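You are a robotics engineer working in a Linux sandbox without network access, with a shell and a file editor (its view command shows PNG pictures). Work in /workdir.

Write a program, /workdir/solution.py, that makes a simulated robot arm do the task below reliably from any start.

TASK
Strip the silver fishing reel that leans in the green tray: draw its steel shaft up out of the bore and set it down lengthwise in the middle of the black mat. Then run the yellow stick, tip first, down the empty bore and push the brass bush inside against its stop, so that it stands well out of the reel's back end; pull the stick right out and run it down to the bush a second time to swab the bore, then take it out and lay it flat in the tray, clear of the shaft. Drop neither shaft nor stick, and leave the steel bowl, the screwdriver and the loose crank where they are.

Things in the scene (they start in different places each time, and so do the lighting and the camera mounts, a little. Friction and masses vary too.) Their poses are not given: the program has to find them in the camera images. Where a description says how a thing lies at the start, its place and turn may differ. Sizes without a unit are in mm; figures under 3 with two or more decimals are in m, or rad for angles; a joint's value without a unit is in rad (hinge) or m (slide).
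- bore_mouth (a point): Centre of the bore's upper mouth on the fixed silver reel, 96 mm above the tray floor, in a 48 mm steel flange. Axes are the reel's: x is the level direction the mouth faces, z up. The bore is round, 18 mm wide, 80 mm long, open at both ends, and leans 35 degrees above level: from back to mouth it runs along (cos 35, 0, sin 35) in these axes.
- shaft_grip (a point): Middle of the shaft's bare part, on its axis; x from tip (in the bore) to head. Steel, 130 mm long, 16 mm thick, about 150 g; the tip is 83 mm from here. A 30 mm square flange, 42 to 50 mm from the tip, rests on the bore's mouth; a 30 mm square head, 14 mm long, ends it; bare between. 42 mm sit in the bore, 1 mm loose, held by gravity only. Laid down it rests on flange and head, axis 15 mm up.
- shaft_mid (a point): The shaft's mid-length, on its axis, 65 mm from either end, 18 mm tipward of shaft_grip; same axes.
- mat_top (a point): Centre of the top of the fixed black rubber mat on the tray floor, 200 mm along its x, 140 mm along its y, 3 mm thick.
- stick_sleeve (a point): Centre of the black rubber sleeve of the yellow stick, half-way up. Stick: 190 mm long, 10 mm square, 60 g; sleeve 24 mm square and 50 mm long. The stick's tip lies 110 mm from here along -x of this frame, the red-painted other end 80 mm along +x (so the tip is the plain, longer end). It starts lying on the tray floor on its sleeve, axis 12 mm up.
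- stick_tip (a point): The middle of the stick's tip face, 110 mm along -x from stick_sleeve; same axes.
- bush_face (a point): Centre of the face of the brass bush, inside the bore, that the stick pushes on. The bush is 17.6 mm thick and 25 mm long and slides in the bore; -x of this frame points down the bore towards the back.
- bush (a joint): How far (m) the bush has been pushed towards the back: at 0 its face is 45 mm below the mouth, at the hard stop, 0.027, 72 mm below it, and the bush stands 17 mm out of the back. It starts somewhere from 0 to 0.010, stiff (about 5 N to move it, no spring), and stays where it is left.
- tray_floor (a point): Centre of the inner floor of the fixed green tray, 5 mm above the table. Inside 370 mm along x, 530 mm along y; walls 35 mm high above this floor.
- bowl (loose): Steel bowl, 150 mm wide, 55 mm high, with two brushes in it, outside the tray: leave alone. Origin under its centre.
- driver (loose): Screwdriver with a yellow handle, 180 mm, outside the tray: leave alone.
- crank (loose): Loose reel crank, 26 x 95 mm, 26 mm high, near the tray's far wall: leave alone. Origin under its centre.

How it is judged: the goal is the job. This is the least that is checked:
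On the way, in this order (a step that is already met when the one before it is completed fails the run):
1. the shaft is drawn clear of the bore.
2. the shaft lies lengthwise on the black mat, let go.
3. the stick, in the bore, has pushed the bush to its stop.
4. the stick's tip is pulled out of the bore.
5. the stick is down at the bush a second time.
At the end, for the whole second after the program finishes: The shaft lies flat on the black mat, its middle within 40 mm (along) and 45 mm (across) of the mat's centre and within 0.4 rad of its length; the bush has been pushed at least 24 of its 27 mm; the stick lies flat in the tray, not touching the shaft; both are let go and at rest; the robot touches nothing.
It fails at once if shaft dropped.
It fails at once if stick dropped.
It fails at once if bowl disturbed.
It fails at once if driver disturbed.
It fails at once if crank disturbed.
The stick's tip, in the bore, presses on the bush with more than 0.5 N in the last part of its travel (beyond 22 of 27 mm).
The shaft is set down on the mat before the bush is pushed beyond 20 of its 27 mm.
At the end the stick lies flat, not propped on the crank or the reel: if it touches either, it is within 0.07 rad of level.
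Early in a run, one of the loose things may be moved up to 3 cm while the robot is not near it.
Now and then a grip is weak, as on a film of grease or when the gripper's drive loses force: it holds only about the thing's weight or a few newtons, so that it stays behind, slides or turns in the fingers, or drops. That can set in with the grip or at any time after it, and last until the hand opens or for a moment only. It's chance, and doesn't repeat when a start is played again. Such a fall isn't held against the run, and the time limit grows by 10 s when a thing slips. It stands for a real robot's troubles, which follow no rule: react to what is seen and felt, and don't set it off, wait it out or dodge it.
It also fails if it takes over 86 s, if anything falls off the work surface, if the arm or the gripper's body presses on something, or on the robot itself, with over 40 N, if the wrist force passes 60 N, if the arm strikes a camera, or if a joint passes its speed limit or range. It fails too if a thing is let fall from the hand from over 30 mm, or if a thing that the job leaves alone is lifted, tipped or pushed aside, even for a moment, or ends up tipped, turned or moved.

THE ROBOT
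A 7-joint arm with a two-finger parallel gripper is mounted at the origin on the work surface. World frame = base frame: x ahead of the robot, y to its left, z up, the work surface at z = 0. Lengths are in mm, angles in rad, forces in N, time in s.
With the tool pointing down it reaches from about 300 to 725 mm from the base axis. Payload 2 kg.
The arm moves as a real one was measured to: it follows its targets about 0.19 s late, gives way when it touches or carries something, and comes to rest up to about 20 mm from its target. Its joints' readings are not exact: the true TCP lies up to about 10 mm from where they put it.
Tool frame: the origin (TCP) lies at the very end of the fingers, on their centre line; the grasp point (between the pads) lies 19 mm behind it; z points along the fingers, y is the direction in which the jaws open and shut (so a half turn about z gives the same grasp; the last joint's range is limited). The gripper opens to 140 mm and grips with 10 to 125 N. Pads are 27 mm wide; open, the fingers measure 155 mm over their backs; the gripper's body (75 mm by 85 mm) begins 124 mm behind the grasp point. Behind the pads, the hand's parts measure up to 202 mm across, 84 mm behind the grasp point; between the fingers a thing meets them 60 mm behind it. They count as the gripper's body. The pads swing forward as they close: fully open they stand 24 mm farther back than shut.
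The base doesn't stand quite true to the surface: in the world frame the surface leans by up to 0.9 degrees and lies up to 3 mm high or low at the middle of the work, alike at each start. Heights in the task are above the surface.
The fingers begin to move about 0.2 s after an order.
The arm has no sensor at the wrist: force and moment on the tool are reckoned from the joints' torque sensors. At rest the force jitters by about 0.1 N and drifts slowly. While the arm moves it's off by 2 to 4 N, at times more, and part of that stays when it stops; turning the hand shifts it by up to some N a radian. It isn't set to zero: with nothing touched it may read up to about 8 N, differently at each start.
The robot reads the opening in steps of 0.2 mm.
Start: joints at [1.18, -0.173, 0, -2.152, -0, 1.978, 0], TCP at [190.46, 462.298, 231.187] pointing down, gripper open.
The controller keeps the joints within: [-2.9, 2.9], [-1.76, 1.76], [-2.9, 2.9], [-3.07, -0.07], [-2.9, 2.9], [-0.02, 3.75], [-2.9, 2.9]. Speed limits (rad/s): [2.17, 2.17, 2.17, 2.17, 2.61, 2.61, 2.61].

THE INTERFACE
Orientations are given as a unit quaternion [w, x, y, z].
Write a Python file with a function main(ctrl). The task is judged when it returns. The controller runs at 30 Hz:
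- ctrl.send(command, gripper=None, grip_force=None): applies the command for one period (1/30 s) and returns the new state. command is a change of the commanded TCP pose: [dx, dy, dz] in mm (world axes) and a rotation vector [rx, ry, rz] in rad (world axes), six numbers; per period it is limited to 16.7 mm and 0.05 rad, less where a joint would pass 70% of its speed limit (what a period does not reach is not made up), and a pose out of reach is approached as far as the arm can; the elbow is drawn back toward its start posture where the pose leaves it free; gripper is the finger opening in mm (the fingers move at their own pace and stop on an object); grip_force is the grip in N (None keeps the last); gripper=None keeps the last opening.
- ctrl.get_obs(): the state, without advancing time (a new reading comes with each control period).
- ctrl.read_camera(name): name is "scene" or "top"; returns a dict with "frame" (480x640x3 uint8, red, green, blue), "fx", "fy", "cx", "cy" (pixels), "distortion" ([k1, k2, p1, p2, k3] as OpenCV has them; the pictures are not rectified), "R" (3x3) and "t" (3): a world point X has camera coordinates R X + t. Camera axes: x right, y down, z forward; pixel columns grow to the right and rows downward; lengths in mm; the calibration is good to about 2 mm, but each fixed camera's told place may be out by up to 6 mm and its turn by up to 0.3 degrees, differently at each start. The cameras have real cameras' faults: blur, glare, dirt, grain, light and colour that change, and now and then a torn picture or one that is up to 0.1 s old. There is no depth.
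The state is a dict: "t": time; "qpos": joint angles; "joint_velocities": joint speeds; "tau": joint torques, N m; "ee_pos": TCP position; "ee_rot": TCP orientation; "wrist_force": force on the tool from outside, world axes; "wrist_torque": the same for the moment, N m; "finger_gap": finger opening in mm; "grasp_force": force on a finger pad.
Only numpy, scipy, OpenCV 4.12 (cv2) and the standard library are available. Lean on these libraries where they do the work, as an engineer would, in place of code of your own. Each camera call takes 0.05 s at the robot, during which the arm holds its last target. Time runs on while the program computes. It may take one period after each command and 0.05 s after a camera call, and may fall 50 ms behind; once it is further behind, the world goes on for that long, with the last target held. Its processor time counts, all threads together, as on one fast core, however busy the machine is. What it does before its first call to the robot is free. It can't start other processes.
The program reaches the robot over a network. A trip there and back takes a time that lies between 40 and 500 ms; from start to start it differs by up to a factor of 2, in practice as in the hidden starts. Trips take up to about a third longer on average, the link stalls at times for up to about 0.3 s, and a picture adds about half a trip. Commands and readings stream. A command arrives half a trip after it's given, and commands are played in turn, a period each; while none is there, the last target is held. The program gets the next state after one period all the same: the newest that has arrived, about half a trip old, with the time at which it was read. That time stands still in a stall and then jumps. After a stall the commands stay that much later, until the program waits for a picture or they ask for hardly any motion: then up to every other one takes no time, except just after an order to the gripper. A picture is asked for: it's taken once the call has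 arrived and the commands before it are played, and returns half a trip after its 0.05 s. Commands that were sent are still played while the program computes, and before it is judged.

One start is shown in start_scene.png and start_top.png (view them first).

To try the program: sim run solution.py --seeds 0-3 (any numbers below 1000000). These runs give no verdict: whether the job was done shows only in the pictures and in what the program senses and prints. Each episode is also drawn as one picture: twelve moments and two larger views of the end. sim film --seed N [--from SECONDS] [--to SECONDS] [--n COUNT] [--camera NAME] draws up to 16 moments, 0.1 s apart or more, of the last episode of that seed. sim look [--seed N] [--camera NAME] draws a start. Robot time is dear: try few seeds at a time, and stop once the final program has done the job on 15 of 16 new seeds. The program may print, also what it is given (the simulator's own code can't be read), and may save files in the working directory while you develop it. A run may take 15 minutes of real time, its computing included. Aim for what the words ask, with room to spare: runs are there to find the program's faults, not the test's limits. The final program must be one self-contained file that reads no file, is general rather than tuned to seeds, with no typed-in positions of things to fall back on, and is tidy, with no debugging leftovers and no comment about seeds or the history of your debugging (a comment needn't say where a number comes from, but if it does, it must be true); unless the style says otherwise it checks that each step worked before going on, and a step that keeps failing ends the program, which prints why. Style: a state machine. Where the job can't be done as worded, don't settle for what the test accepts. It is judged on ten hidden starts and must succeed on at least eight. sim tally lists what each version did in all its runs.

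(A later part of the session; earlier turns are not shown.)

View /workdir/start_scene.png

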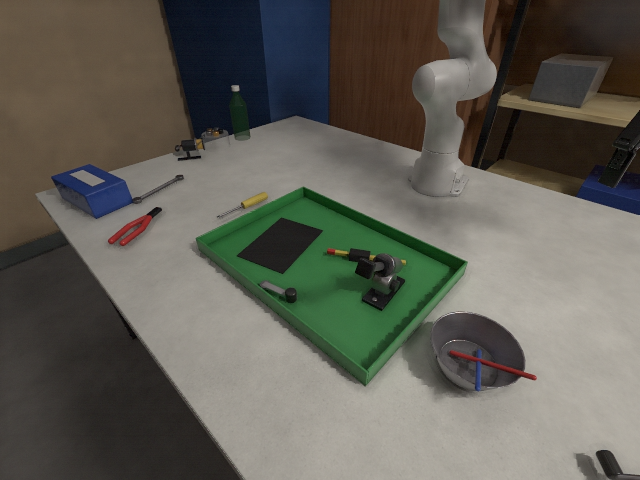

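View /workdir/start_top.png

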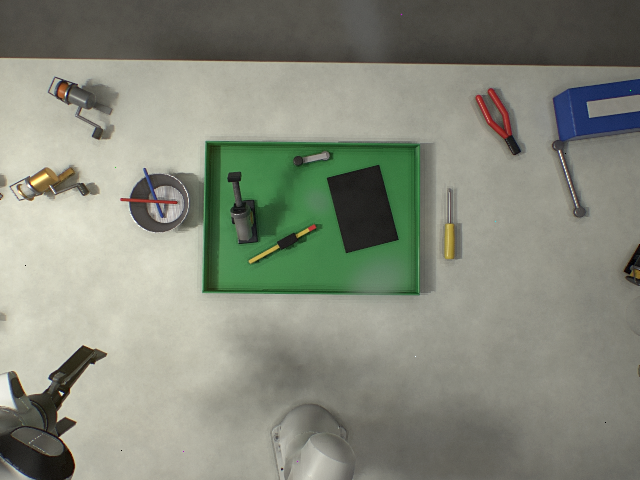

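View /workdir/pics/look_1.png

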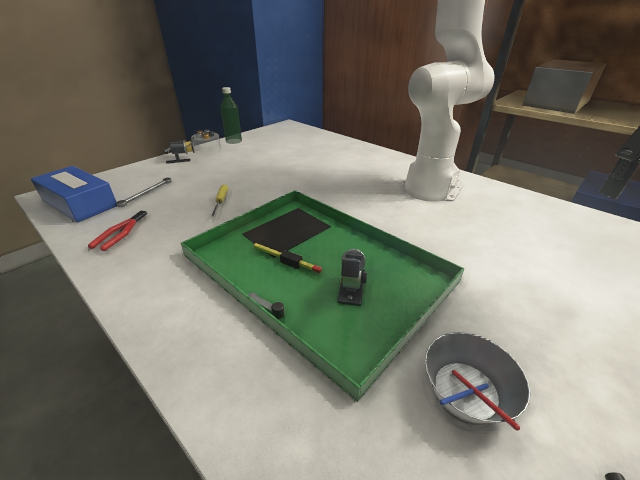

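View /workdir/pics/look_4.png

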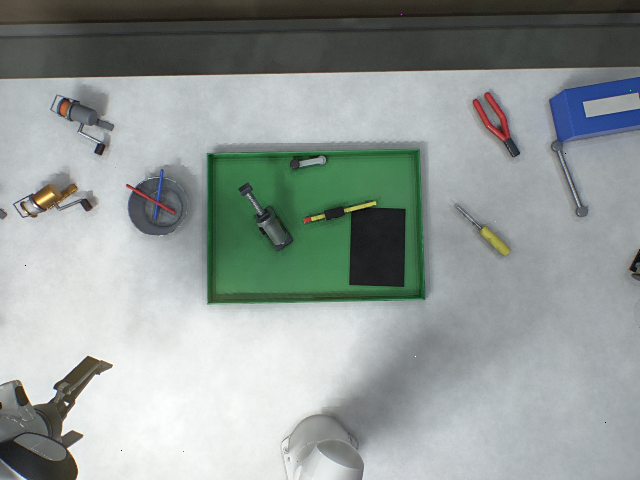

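```bash
cd /workdir; mkdir -p data dev; cat > dev/cap.py <<'E'
import pickle, time, os, numpy as np
def main(ctrl):
    o=ctrl.get_obs()
    d={'obs':o,'top':[],'scene':[]}
    ts=[o['t']]
    for i in range(3):
        for n in ('top','scene'):
            d[n].append(ctrl.read_camera(n)); ts.append(ctrl.get_obs()['t'])
    k=len([f for f in os.listdir('/workdir/data') if f.startswith('cap')])
    name='/workdir/data/cap_%d.pkl'%int(abs(d['top'][0]['t'][0])*1000)
    pickle.dump(d,open(name,'wb'))
    print(name, np.round(ts,2))
    if k==0:
        print(o)
    for n in ('top','scene'):
        c=d[n][0]; print(n,[np.round(c[k],3) for k in ('fx','fy','cx','cy','distortion')], np.round(-np.array(c['R']).T@c['t']))
E
time sim run dev/cap.py --seeds 0-7; ls data pics
```

```text
seed 0: ran (2.05 s)
  peaks (forces smoothed over 0.04 s; joint_speed as a share of its limit): {'wrist_N': 0.08, 'joint_speed': 0.0}
  printed:
    /workdir/data/cap_6896.pkl [0.   0.1  0.22 0.35 0.48 0.6  0.72]
    top [np.float64(489.59), np.float64(489.59), np.float64(316.41), np.float64(217.19), array([0., 0., 0., 0., 0.])] [ 470.  -18. 1238.]
    scene [np.float64(329.511), np.float64(329.511), np.float64(319.5), np.float64(239.5), array([-0.009,  0.012,  0.   ,  0.   ,  0.   ])] [968. 425. 550.]
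seed 1: ran (2.09 s)
  peaks (forces smoothed over 0.04 s; joint_speed as a share of its limit): {'wrist_N': 0.08, 'joint_speed': 0.0}
  printed:
    /workdir/data/cap_15007.pkl [0.   0.11 0.24 0.38 0.5  0.64 0.77]
    top [np.float64(489.59), np.float64(489.59), np.float64(316.41), np.float64(217.19), array([0., 0., 0., 0., 0.])] [ 453.   -8. 1259.]
    scene [np.float64(329.511), np.float64(329.511), np.float64(319.5), np.float64(239.5), array([-0.009,  0.012,  0.   ,  0.   ,  0.   ])] [970. 404. 512.]
seed 2: ran (2.15 s)
  peaks (forces smoothed over 0.04 s; joint_speed as a share of its limit): {'wrist_N': 0.08, 'joint_speed': 0.0}
  printed:
    /workdir/data/cap_19658.pkl [0.   0.12 0.24 0.39 0.54 0.68 0.82]
    top [np.float64(489.59), np.float64(489.59), np.float64(316.41), np.float64(217.19), array([0., 0., 0., 0., 0.])] [ 464.    9. 1265.]
    scene [np.float64(329.511), np.float64(329.511), np.float64(319.5), np.float64(239.5), array([-0.009,  0.012,  0.   ,  0.   ,  0.   ])] [987. 431. 536.]
seed 3: ran (2.08 s)
  peaks (forces smoothed over 0.04 s; joint_speed as a share of its limit): {'wrist_N': 0.08, 'joint_speed': 0.0}
  printed:
    /workdir/data/cap_3162.pkl [0.   0.1  0.23 0.36 0.5  0.63 0.76]
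    {'t': 0.0, 'qpos': array([ 1.18000126e+00, -1.71495686e-01, -1.04616947e-08, -2.15880959e+00,
            3.08800586e-06,  1.97803859e+00,  1.06057305e-06]), 'joint_velocities': array([ 9.63210695e-05,  5.41413486e-04, -1.97573092e-04, -4.74824139e-04,
           -2.93655179e-05, -1.12467471e-03,  4.81209967e-05]), 'tau': array([ 1.54666085e-01, -2.59112505e+01, -3.79768241e-02,  2.38131302e+01,
            7.07825253e-01,  2.44464408e+00,  1.61912319e-02]), 'ee_pos': array([189.18540269, 459.20732299, 226.8649885 ]), 'ee_rot': array([ 0.00257903,  0.83093203,  0.5563546 , -0.00385439]), 'wrist_force': array([0.86222227, 0.8237134 , 1.69618714]), 'wrist_torque': array([ 0.10445822, -0.1000652 , -0.01898966]), 'grasp_force': 0.0, 'finger_gap': 139.938}
    top [np.float64(489.59), np.float64(489.59), np.float64(316.41), np.float64(217.19), array([0., 0., 0., 0., 0.])] [ 477.   -7. 1265.]
    scene [np.float64(329.511), np.float64(329.511), np.float64(319.5), np.float64(239.5), array([-0.009,  0.012,  0.   ,  0.   ,  0.   ])] [986. 416. 537.]
seed 4: ran (1.98 s)
  peaks (forces smoothed over 0.04 s; joint_speed as a share of its limit): {'wrist_N': 0.08, 'joint_speed': 0.0}
  printed:
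    /workdir/data/cap_3194.pkl [0.   0.09 0.21 0.32 0.44 0.55 0.66]
    top [np.float64(489.59), np.float64(489.59), np.float64(316.41), np.float64(217.19), array([0., 0., 0., 0., 0.])] [ 454.  -21. 1263.]
    scene [np.float64(329.511), np.float64(329.511), np.float64(319.5), np.float64(239.5), array([-0.009,  0.012,  0.   ,  0.   ,  0.   ])] [984. 441. 537.]
seed 5: ran (2.07 s)
  peaks (forces smoothed over 0.04 s; joint_speed as a share of its limit): {'wrist_N': 0.08, 'joint_speed': 0.0}
  printed:
    /workdir/data/cap_217.pkl [0.   0.1  0.23 0.36 0.48 0.62 0.75]
    top [np.float64(489.59), np.float64(489.59), np.float64(316.41), np.float64(217.19), array([0., 0., 0., 0., 0.])] [ 463.    4. 1250.]
    scene [np.float64(329.511), np.float64(329.511), np.float64(319.5), np.float64(239.5), array([-0.009,  0.012,  0.   ,  0.   ,  0.   ])] [974. 413. 536.]
seed 6: ran (2.16 s)
  peaks (forces smoothed over 0.04 s; joint_speed as a share of its limit): {'wrist_N': 0.08, 'joint_speed': 0.0}
  printed:
    /workdir/data/cap_20652.pkl [0.   0.11 0.28 0.4  0.55 0.68 0.82]
    top [np.float64(489.59), np.float64(489.59), np.float64(316.41), np.float64(217.19), array([0., 0., 0., 0., 0.])] [ 490.  -22. 1253.]
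    scene [np.float64(329.511), np.float64(329.511), np.float64(319.5), np.float64(239.5), array([-0.009,  0.012,  0.   ,  0.   ,  0.   ])] [969. 419. 543.]
seed 7: ran (2.13 s)
  peaks (forces smoothed over 0.04 s; joint_speed as a share of its limit): {'wrist_N': 0.08, 'joint_speed': 0.0}
  printed:
    /workdir/data/cap_2385.pkl [0.   0.12 0.26 0.4  0.53 0.67 0.81]
    top [np.float64(489.59), np.float64(489.59), np.float64(316.41), np.float64(217.19), array([0., 0., 0., 0., 0.])] [ 450.  -17. 1243.]
    scene [np.float64(329.511), np.float64(329.511), np.float64(319.5), np.float64(239.5), array([-0.009,  0.012,  0.   ,  0.   ,  0.   ])] [962. 408. 511.]
8 run
data:
cap_15007.pkl
cap_19658.pkl
cap_20652.pkl
cap_217.pkl
cap_2385.pkl
cap_3162.pkl
cap_3194.pkl
cap_6896.pkl

pics:
look_1.png
look_2.png
look_3.png
look_4.png

real	0m14.970s
user	0m0.025s
sys	0m0.019s
```

```bash
cd /workdir/data; i=0; for n in 6896 15007 19658 3162 3194 217 20652 2385; do mv cap_$n.pkl s$i.pkl; i=$((i+1)); done; cd ..; cat > dev/m1.py <<'E'
import pickle,cv2,numpy as np
T=[];S=[]
for i in range(8):
    d=pickle.load(open(f'data/s{i}.pkl','rb'))
    T.append(cv2.resize(d['top'][0]['frame'][120:320,190:450],None,fx=2,fy=2,interpolation=cv2.INTER_CUBIC))
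    S.append(cv2.resize(d['scene'][0]['frame'][180:380,200:460],None,fx=2,fy=2,interpolation=cv2.INTER_CUBIC))
im=np.vstack([np.hstack(T[:4]),np.hstack(S[:4]),np.hstack(T[4:]),np.hstack(S[4:])])
cv2.imwrite('pics/m.png',im[...,::-1])
E
python3 dev/m1.py
```

View /workdir/pics/m.png

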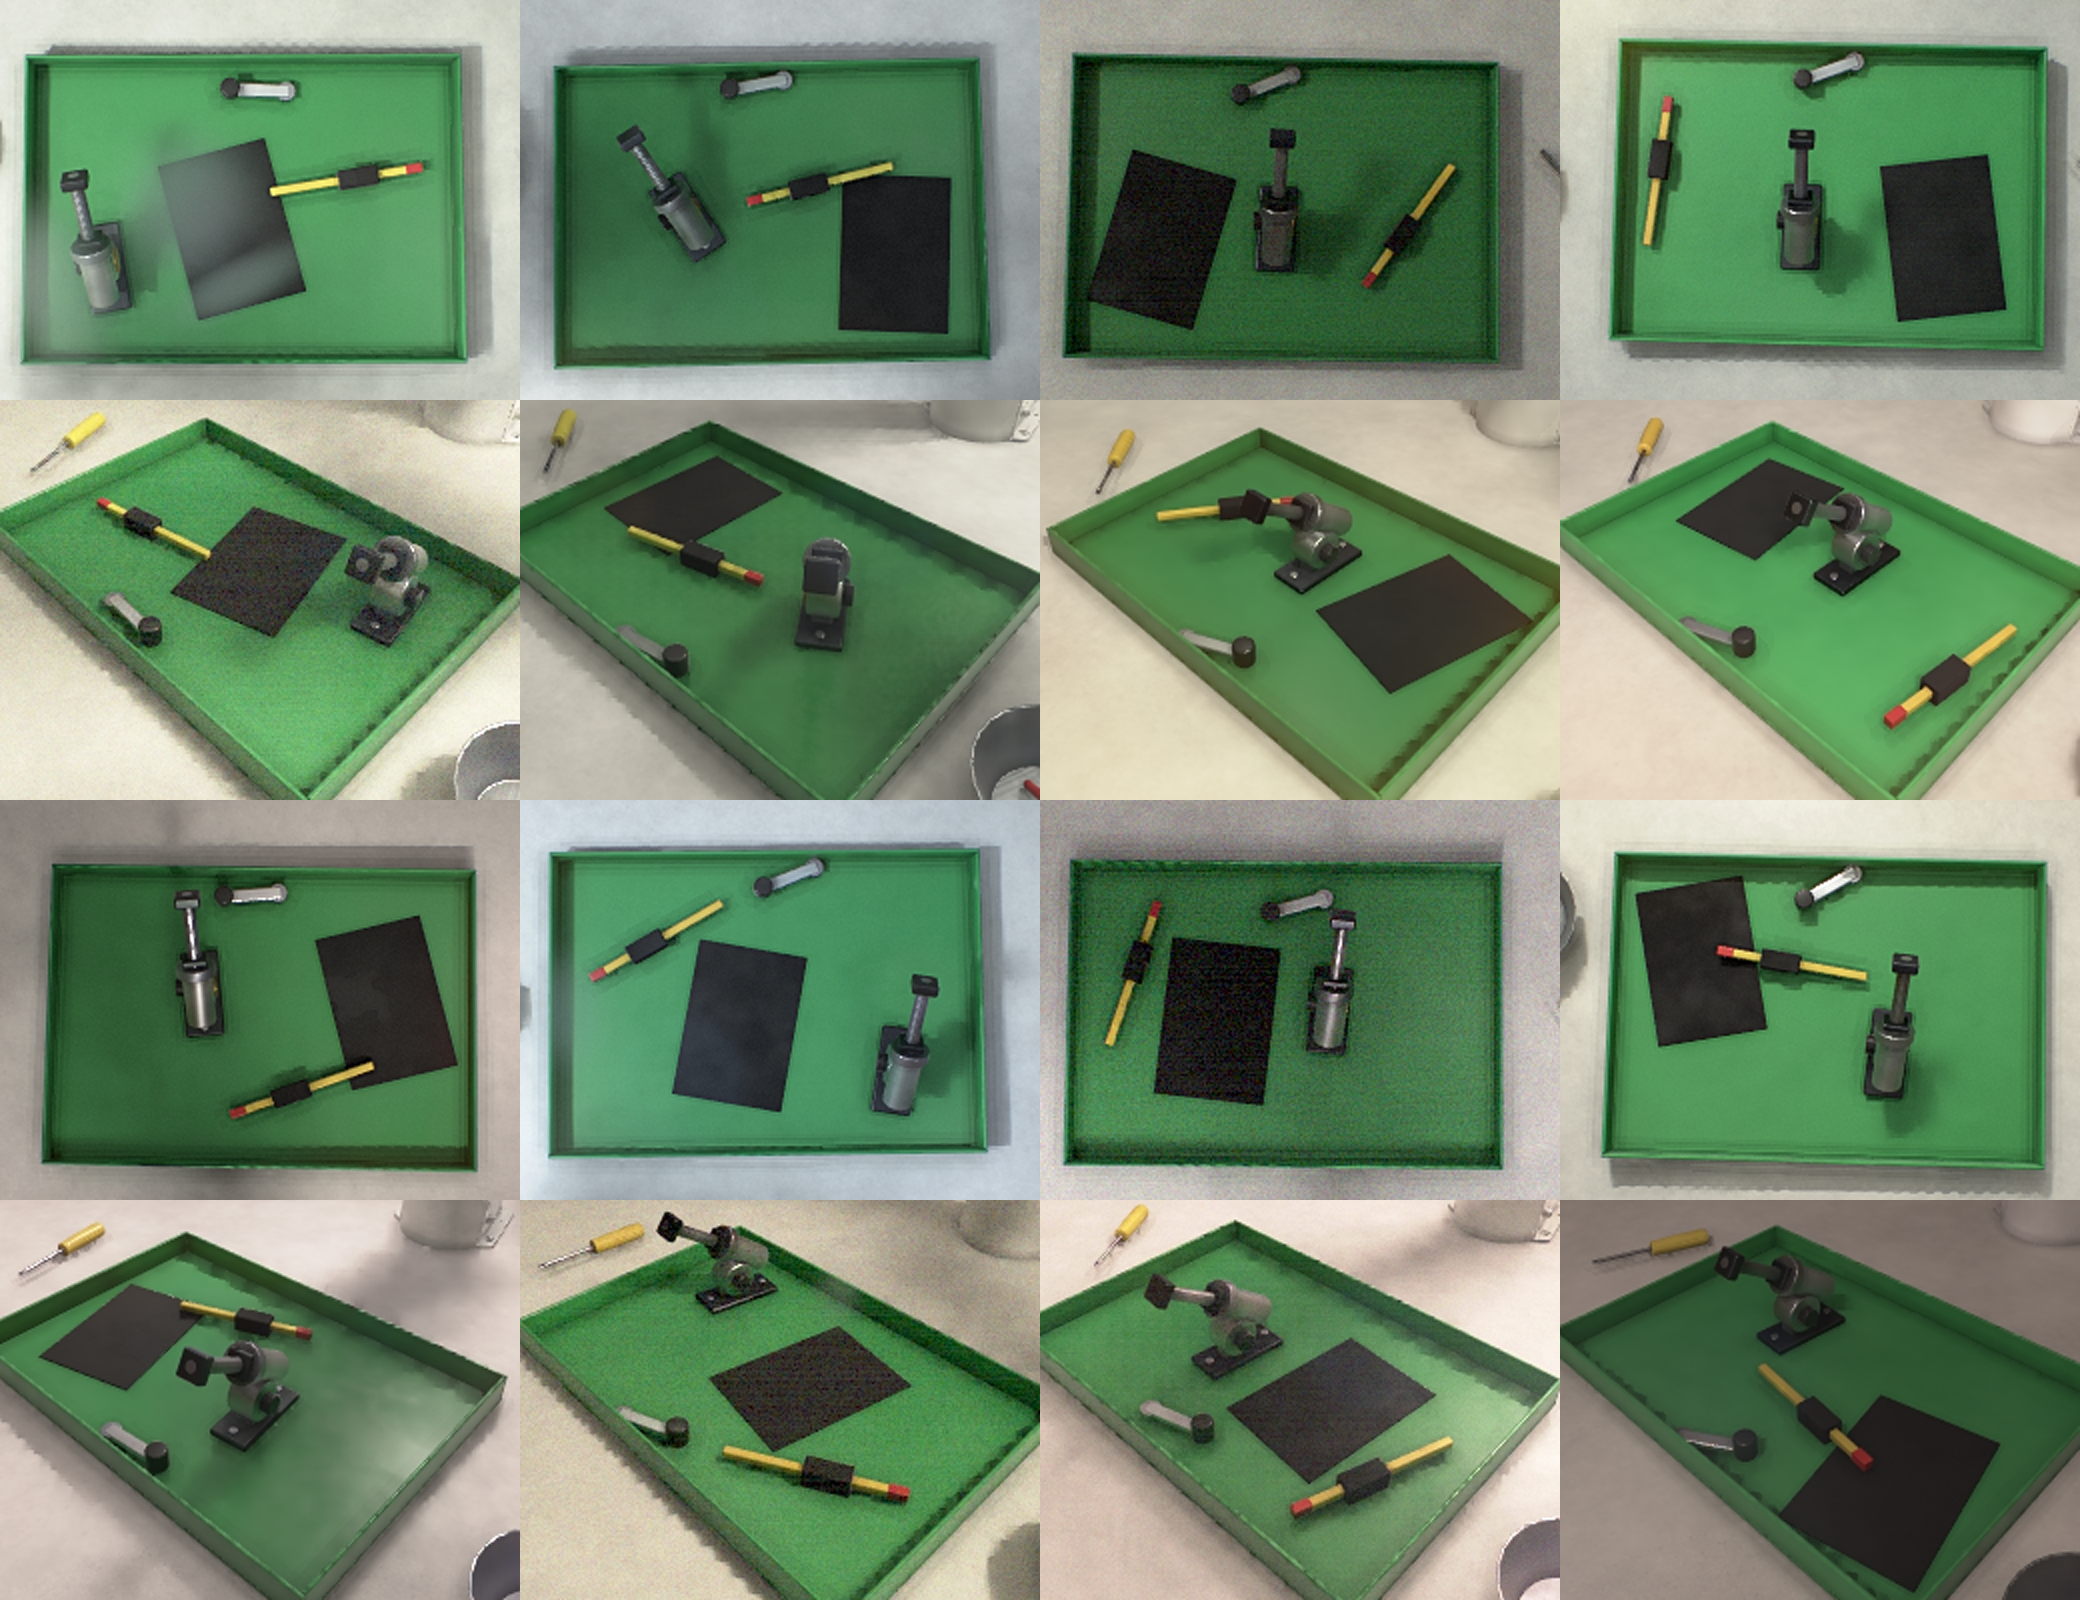

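```bash
cd /workdir; mkdir -p looks; for s in $(seq 8 47); do p=$(sim look --seed $s --camera top | awk '{print $2}'); mv $p looks/top_$s.png; done; cat > dev/m2.py <<'E'
import pickle,cv2,numpy as np
T=[cv2.imread(f'looks/top_{s}.png')[120:320,185:445] for s in range(8,48)]
im=np.vstack([np.hstack(T[i*8:i*8+8]) for i in range(5)])
cv2.imwrite('pics/m.png',im)
c=[((238,245),(394,276)),((272,218),(352,276)),((308,222),(335,248)),((310,220),(345,250)),((288,202),(322,272)),((382,242),(305,210)),((338,212),(288,240)),((356,236),(315,228))]
T=[];S=[]
for i in range(8):
    d=pickle.load(open(f'data/s{i}.pkl','rb'))
    for L,n,(x,y) in ((T,'top',c[i][0]),(S,'scene',c[i][1])):
        f=np.mean([a['frame'] for a in d[n]],0)
        f=f[y-42:y+42,x-42:x+42]; f=(255*(f/f.max())**.6).astype(np.uint8)
        L.append(cv2.resize(f,None,fx=6,fy=6,interpolation=cv2.INTER_CUBIC))
im=np.vstack([np.hstack(T[:4]),np.hstack(S[:4]),np.hstack(T[4:]),np.hstack(S[4:])])
cv2.imwrite('pics/m2.png',im[...,::-1])
E
python3 dev/m2.py
```

View /workdir/pics/m.png

View /workdir/pics/m2.png

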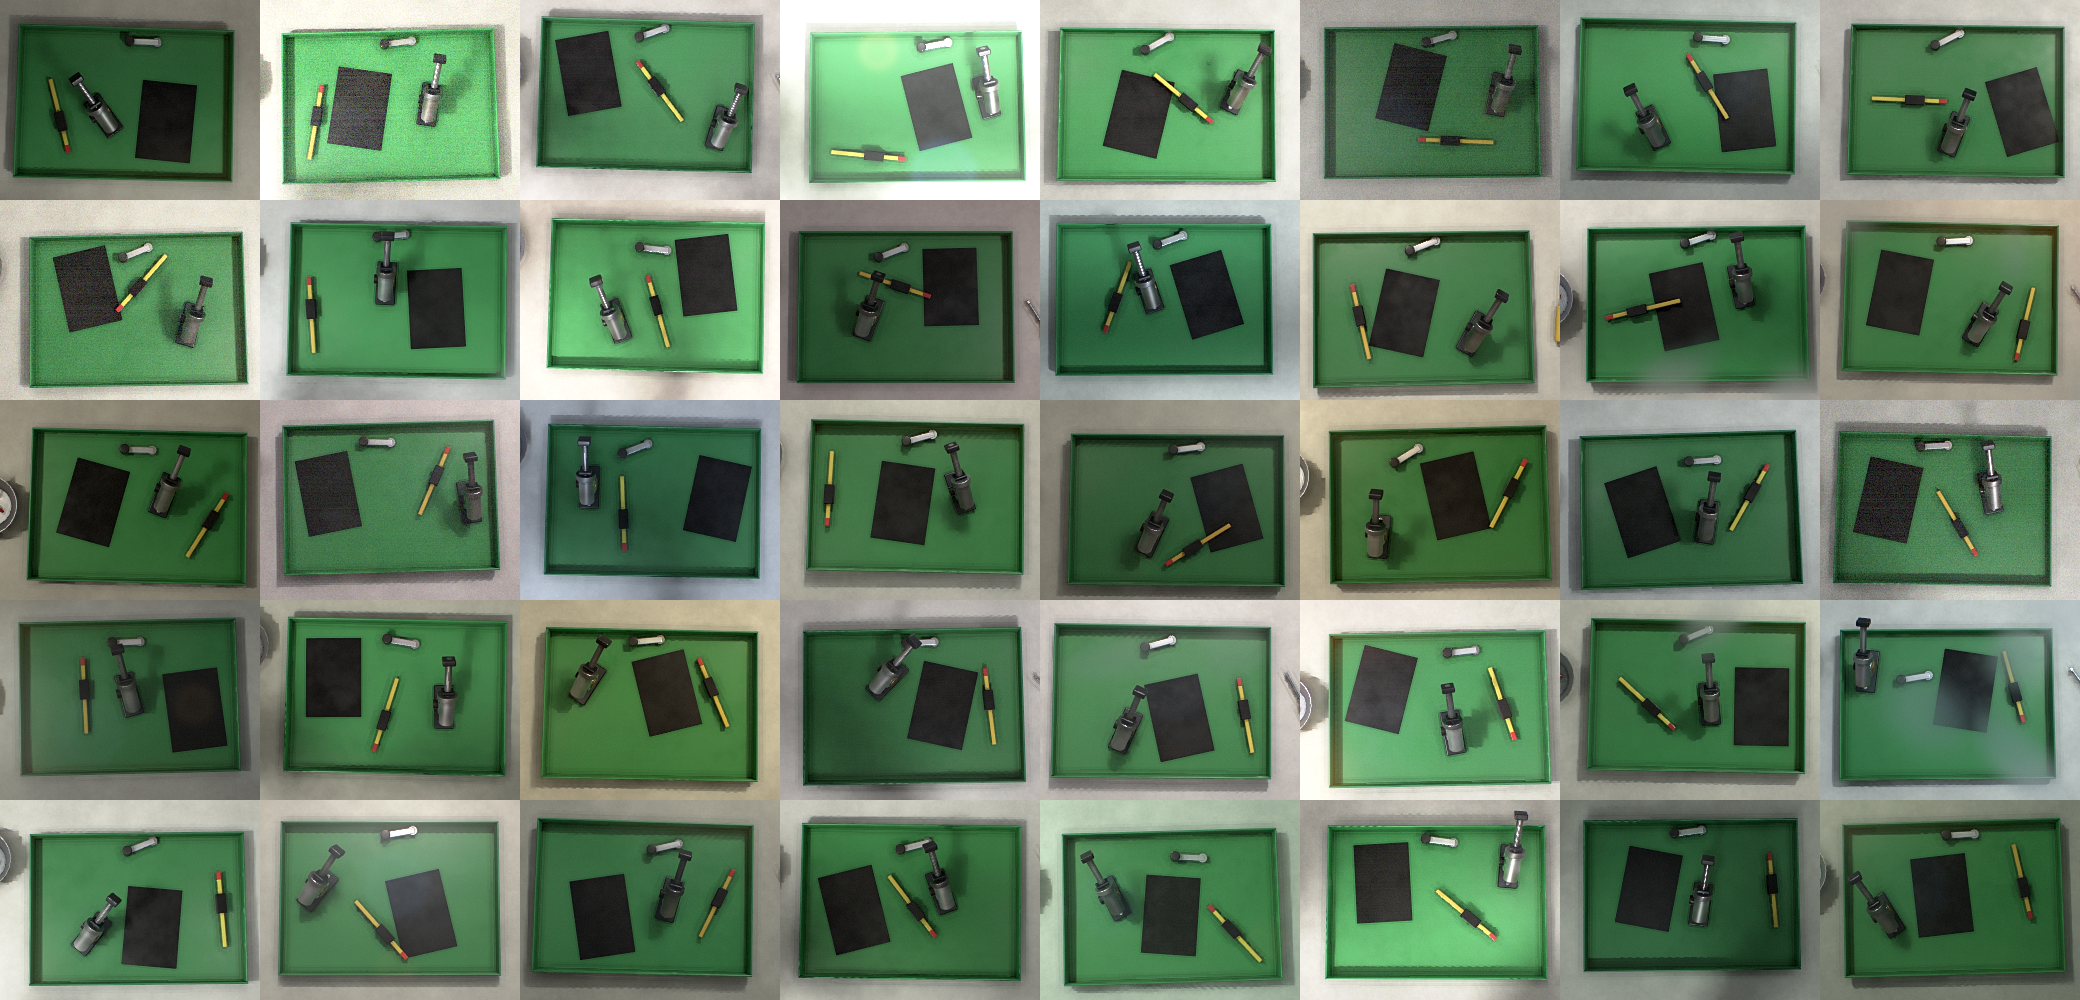

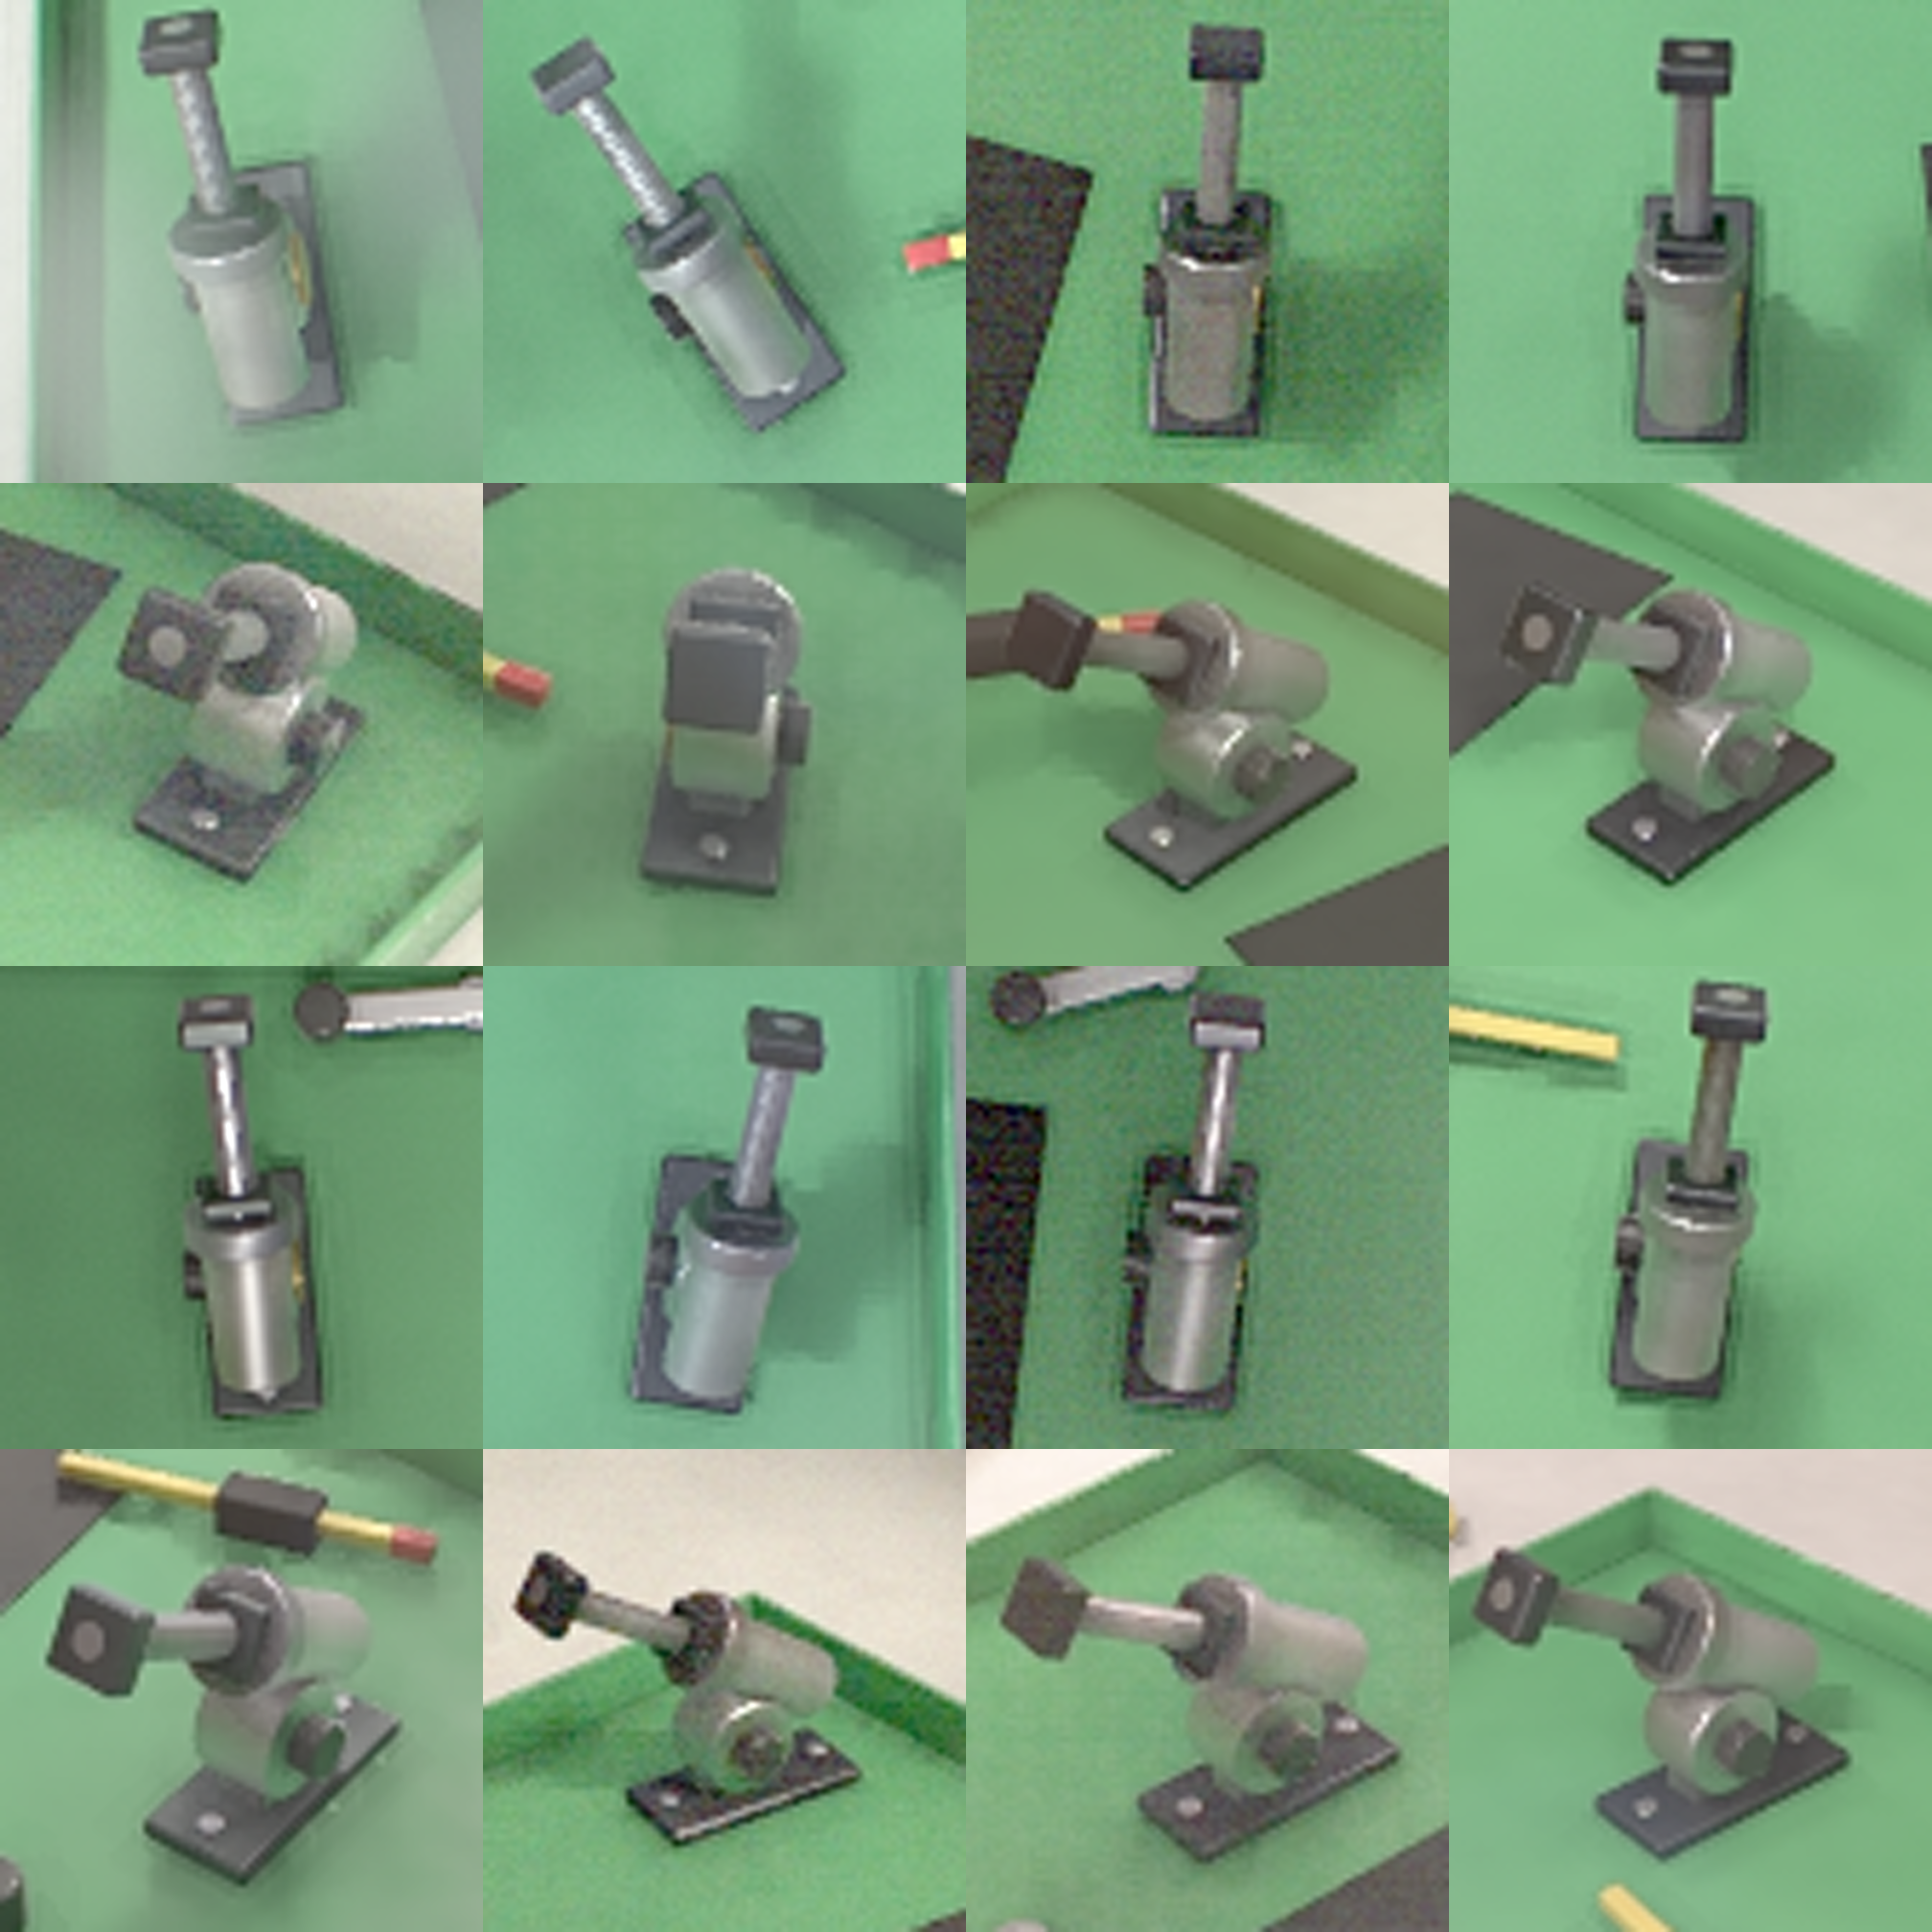

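```bash
cd /workdir; cat > dev/dyn.py <<'E'
import pickle, numpy as np
from scipy.spatial.transform import Rotation as Ro
def main(ctrl):
    o=ctrl.get_obs(); L=[]; P=[]
    st={'p':np.array([190.46,462.298,231.187]),'R':Ro.from_euler('ZX',[1.18,np.pi])}
    def step(p,R,g=None):
        o=ctrl.send(np.r_[p-st['p'],(R*st['R'].inv()).as_rotvec()],g)
        st['p']=p;st['R']=R; L.append((p,R.as_quat(),o)); return o
    def move(p,R,T,g=None,lin=False):
        p0,R0=st['p'],st['R']; p=np.array(p,float); w=(R*R0.inv()).as_rotvec(); n=int(T*30)
        for i in range(1,n+1):
            s=i/n
            if not lin: s=s**3*(10-15*s+6*s*s)
            step(p0+(p-p0)*s,Ro.from_rotvec(w*s)*R0,g)
    def hold(T,g=None): move(st['p'],st['R'],T,g)
    def pic():
        P.append((ctrl.get_obs(),{n:[ctrl.read_camera(n) for _ in range(2)] for n in('top','scene')}))
    def tool(yaw,tilt): return Ro.from_euler('ZYX',[yaw,-tilt,np.pi])
    pic()
    R=tool(0,np.radians(35))
    move([500,0,210],R,2.2,60); hold(1.2); pic()
    for d in ([0,10,0],[0,-10,0],[10,0,0],[-10,0,0],[0,0,10],[0,0,-10]):
        move(st['p']+d,R,1.2,lin=True); hold(.5)
    move([560,-150,150],R,1.2,24); hold(1); pic()
    R=tool(1.0,0)
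    move([370,130,150],R,1.5,50); move([370,130,70],R,.8); hold(1); pic()
    f0=L[-1][2]['wrist_force'][2]
    for i in range(150):
        o=step(st['p']+[0,0,-.8],R)
        if o['wrist_force'][2]-f0>15: break
    hold(.7); pic()
    move(st['p']+[0,0,60],R,1); hold(.6)
    pickle.dump((L,P),open('/workdir/data/dyn.pkl','wb'))
E
sim run dev/dyn.py --seeds 3; python3 -c "import matplotlib"; cat > dev/plot.py <<'E'
import numpy as np,cv2
def plot(t,rows,fn,W=1800,H=230):
    out=[]
    for name,Y in rows:
        Y=np.array(Y,float).reshape(len(t),-1); im=np.full((H,W,3),255,np.uint8)
        lo,hi=np.nanmin(Y),np.nanmax(Y); hi+=1e-6
        X=((t-t[0])/(t[-1]-t[0])*(W-70)+60)
        for s in range(int(t[0])+1,int(t[-1])+1):
            x=int((s-t[0])/(t[-1]-t[0])*(W-70)+60); cv2.line(im,(x,0),(x,H),(225,225,225)); cv2.putText(im,str(s),(x,H-2),0,.35,(0,0,0))
        stp=10**np.floor(np.log10((hi-lo)/2)); stp*=2 if (hi-lo)/stp>10 else 1
        for v in np.arange(np.ceil(lo/stp)*stp,hi,stp):
            y=int(H-12-(v-lo)/(hi-lo)*(H-24)); cv2.line(im,(55,y),(W,y),(215,215,215)); cv2.putText(im,'%.4g'%round(v,6),(2,y+4),0,.4,(0,0,0))
        for k in range(Y.shape[1]):
            y=H-12-(Y[:,k]-lo)/(hi-lo)*(H-24)
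            cv2.polylines(im,[np.int32(np.c_[X,y]*8)],False,[(0,0,220),(0,150,0),(220,0,0),(0,0,0),(200,0,200),(0,180,200),(200,200,0)][k],1,cv2.LINE_AA,3)
        cv2.putText(im,name,(70,16),0,.55,(0,0,0)); im[-1]=0; out.append(im)
    cv2.imwrite(fn,np.vstack(out))
E
cat > dev/a1.py <<'E'
import pickle,numpy as np,cv2,sys
sys.path.insert(0,'dev'); from plot import plot
from scipy.spatial.transform import Rotation as Ro
L,P=pickle.load(open('data/dyn.pkl','rb'))
t=np.arange(len(L))/30
c=np.array([l[0] for l in L]); g=lambda k:np.array([l[2][k] for l in L])
e=g('ee_pos')-c
re=(Ro.from_quat(g('ee_rot'),scalar_first=True)*Ro.from_quat([l[1] for l in L]).inv()).as_rotvec()
plot(t,[('cmd',np.clip(c-[500,0,210],-15,15)),('pos',np.clip(g('ee_pos')-[500,0,210],-15,15)),('err',np.clip(e,-25,25)),('rot err',np.clip(re,-.06,.06)),('F',g('wrist_force')),('gap',g('finger_gap')),('dt',np.clip(np.gradient(g('t')),0,.1))],'pics/p.png')
cv2.imwrite('pics/m.png',np.vstack([np.hstack([cv2.resize(p[1][n][0]['frame'][y:y+240,200:440,::-1],None,fx=2,fy=2,interpolation=cv2.INTER_CUBIC) for p in P[1:]]) for n,y in(('top',110),('scene',80))]))
E
python3 dev/a1.py
```

View /workdir/pics/p.png

View /workdir/pics/m.png

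```text
seed 3: ran (28.52 s)
  peaks (forces smoothed over 0.04 s; joint_speed as a share of its limit): {'wrist_N': 20.29, 'joint_speed': 0.56}
seed 3 drawn, picture: /workdir/pics/film_9_3.png
1 run
Traceback (most recent call last):
  File "<string>", line 1, in <module>
    import matplotlib
ModuleNotFoundError: No module named 'matplotlib'
```

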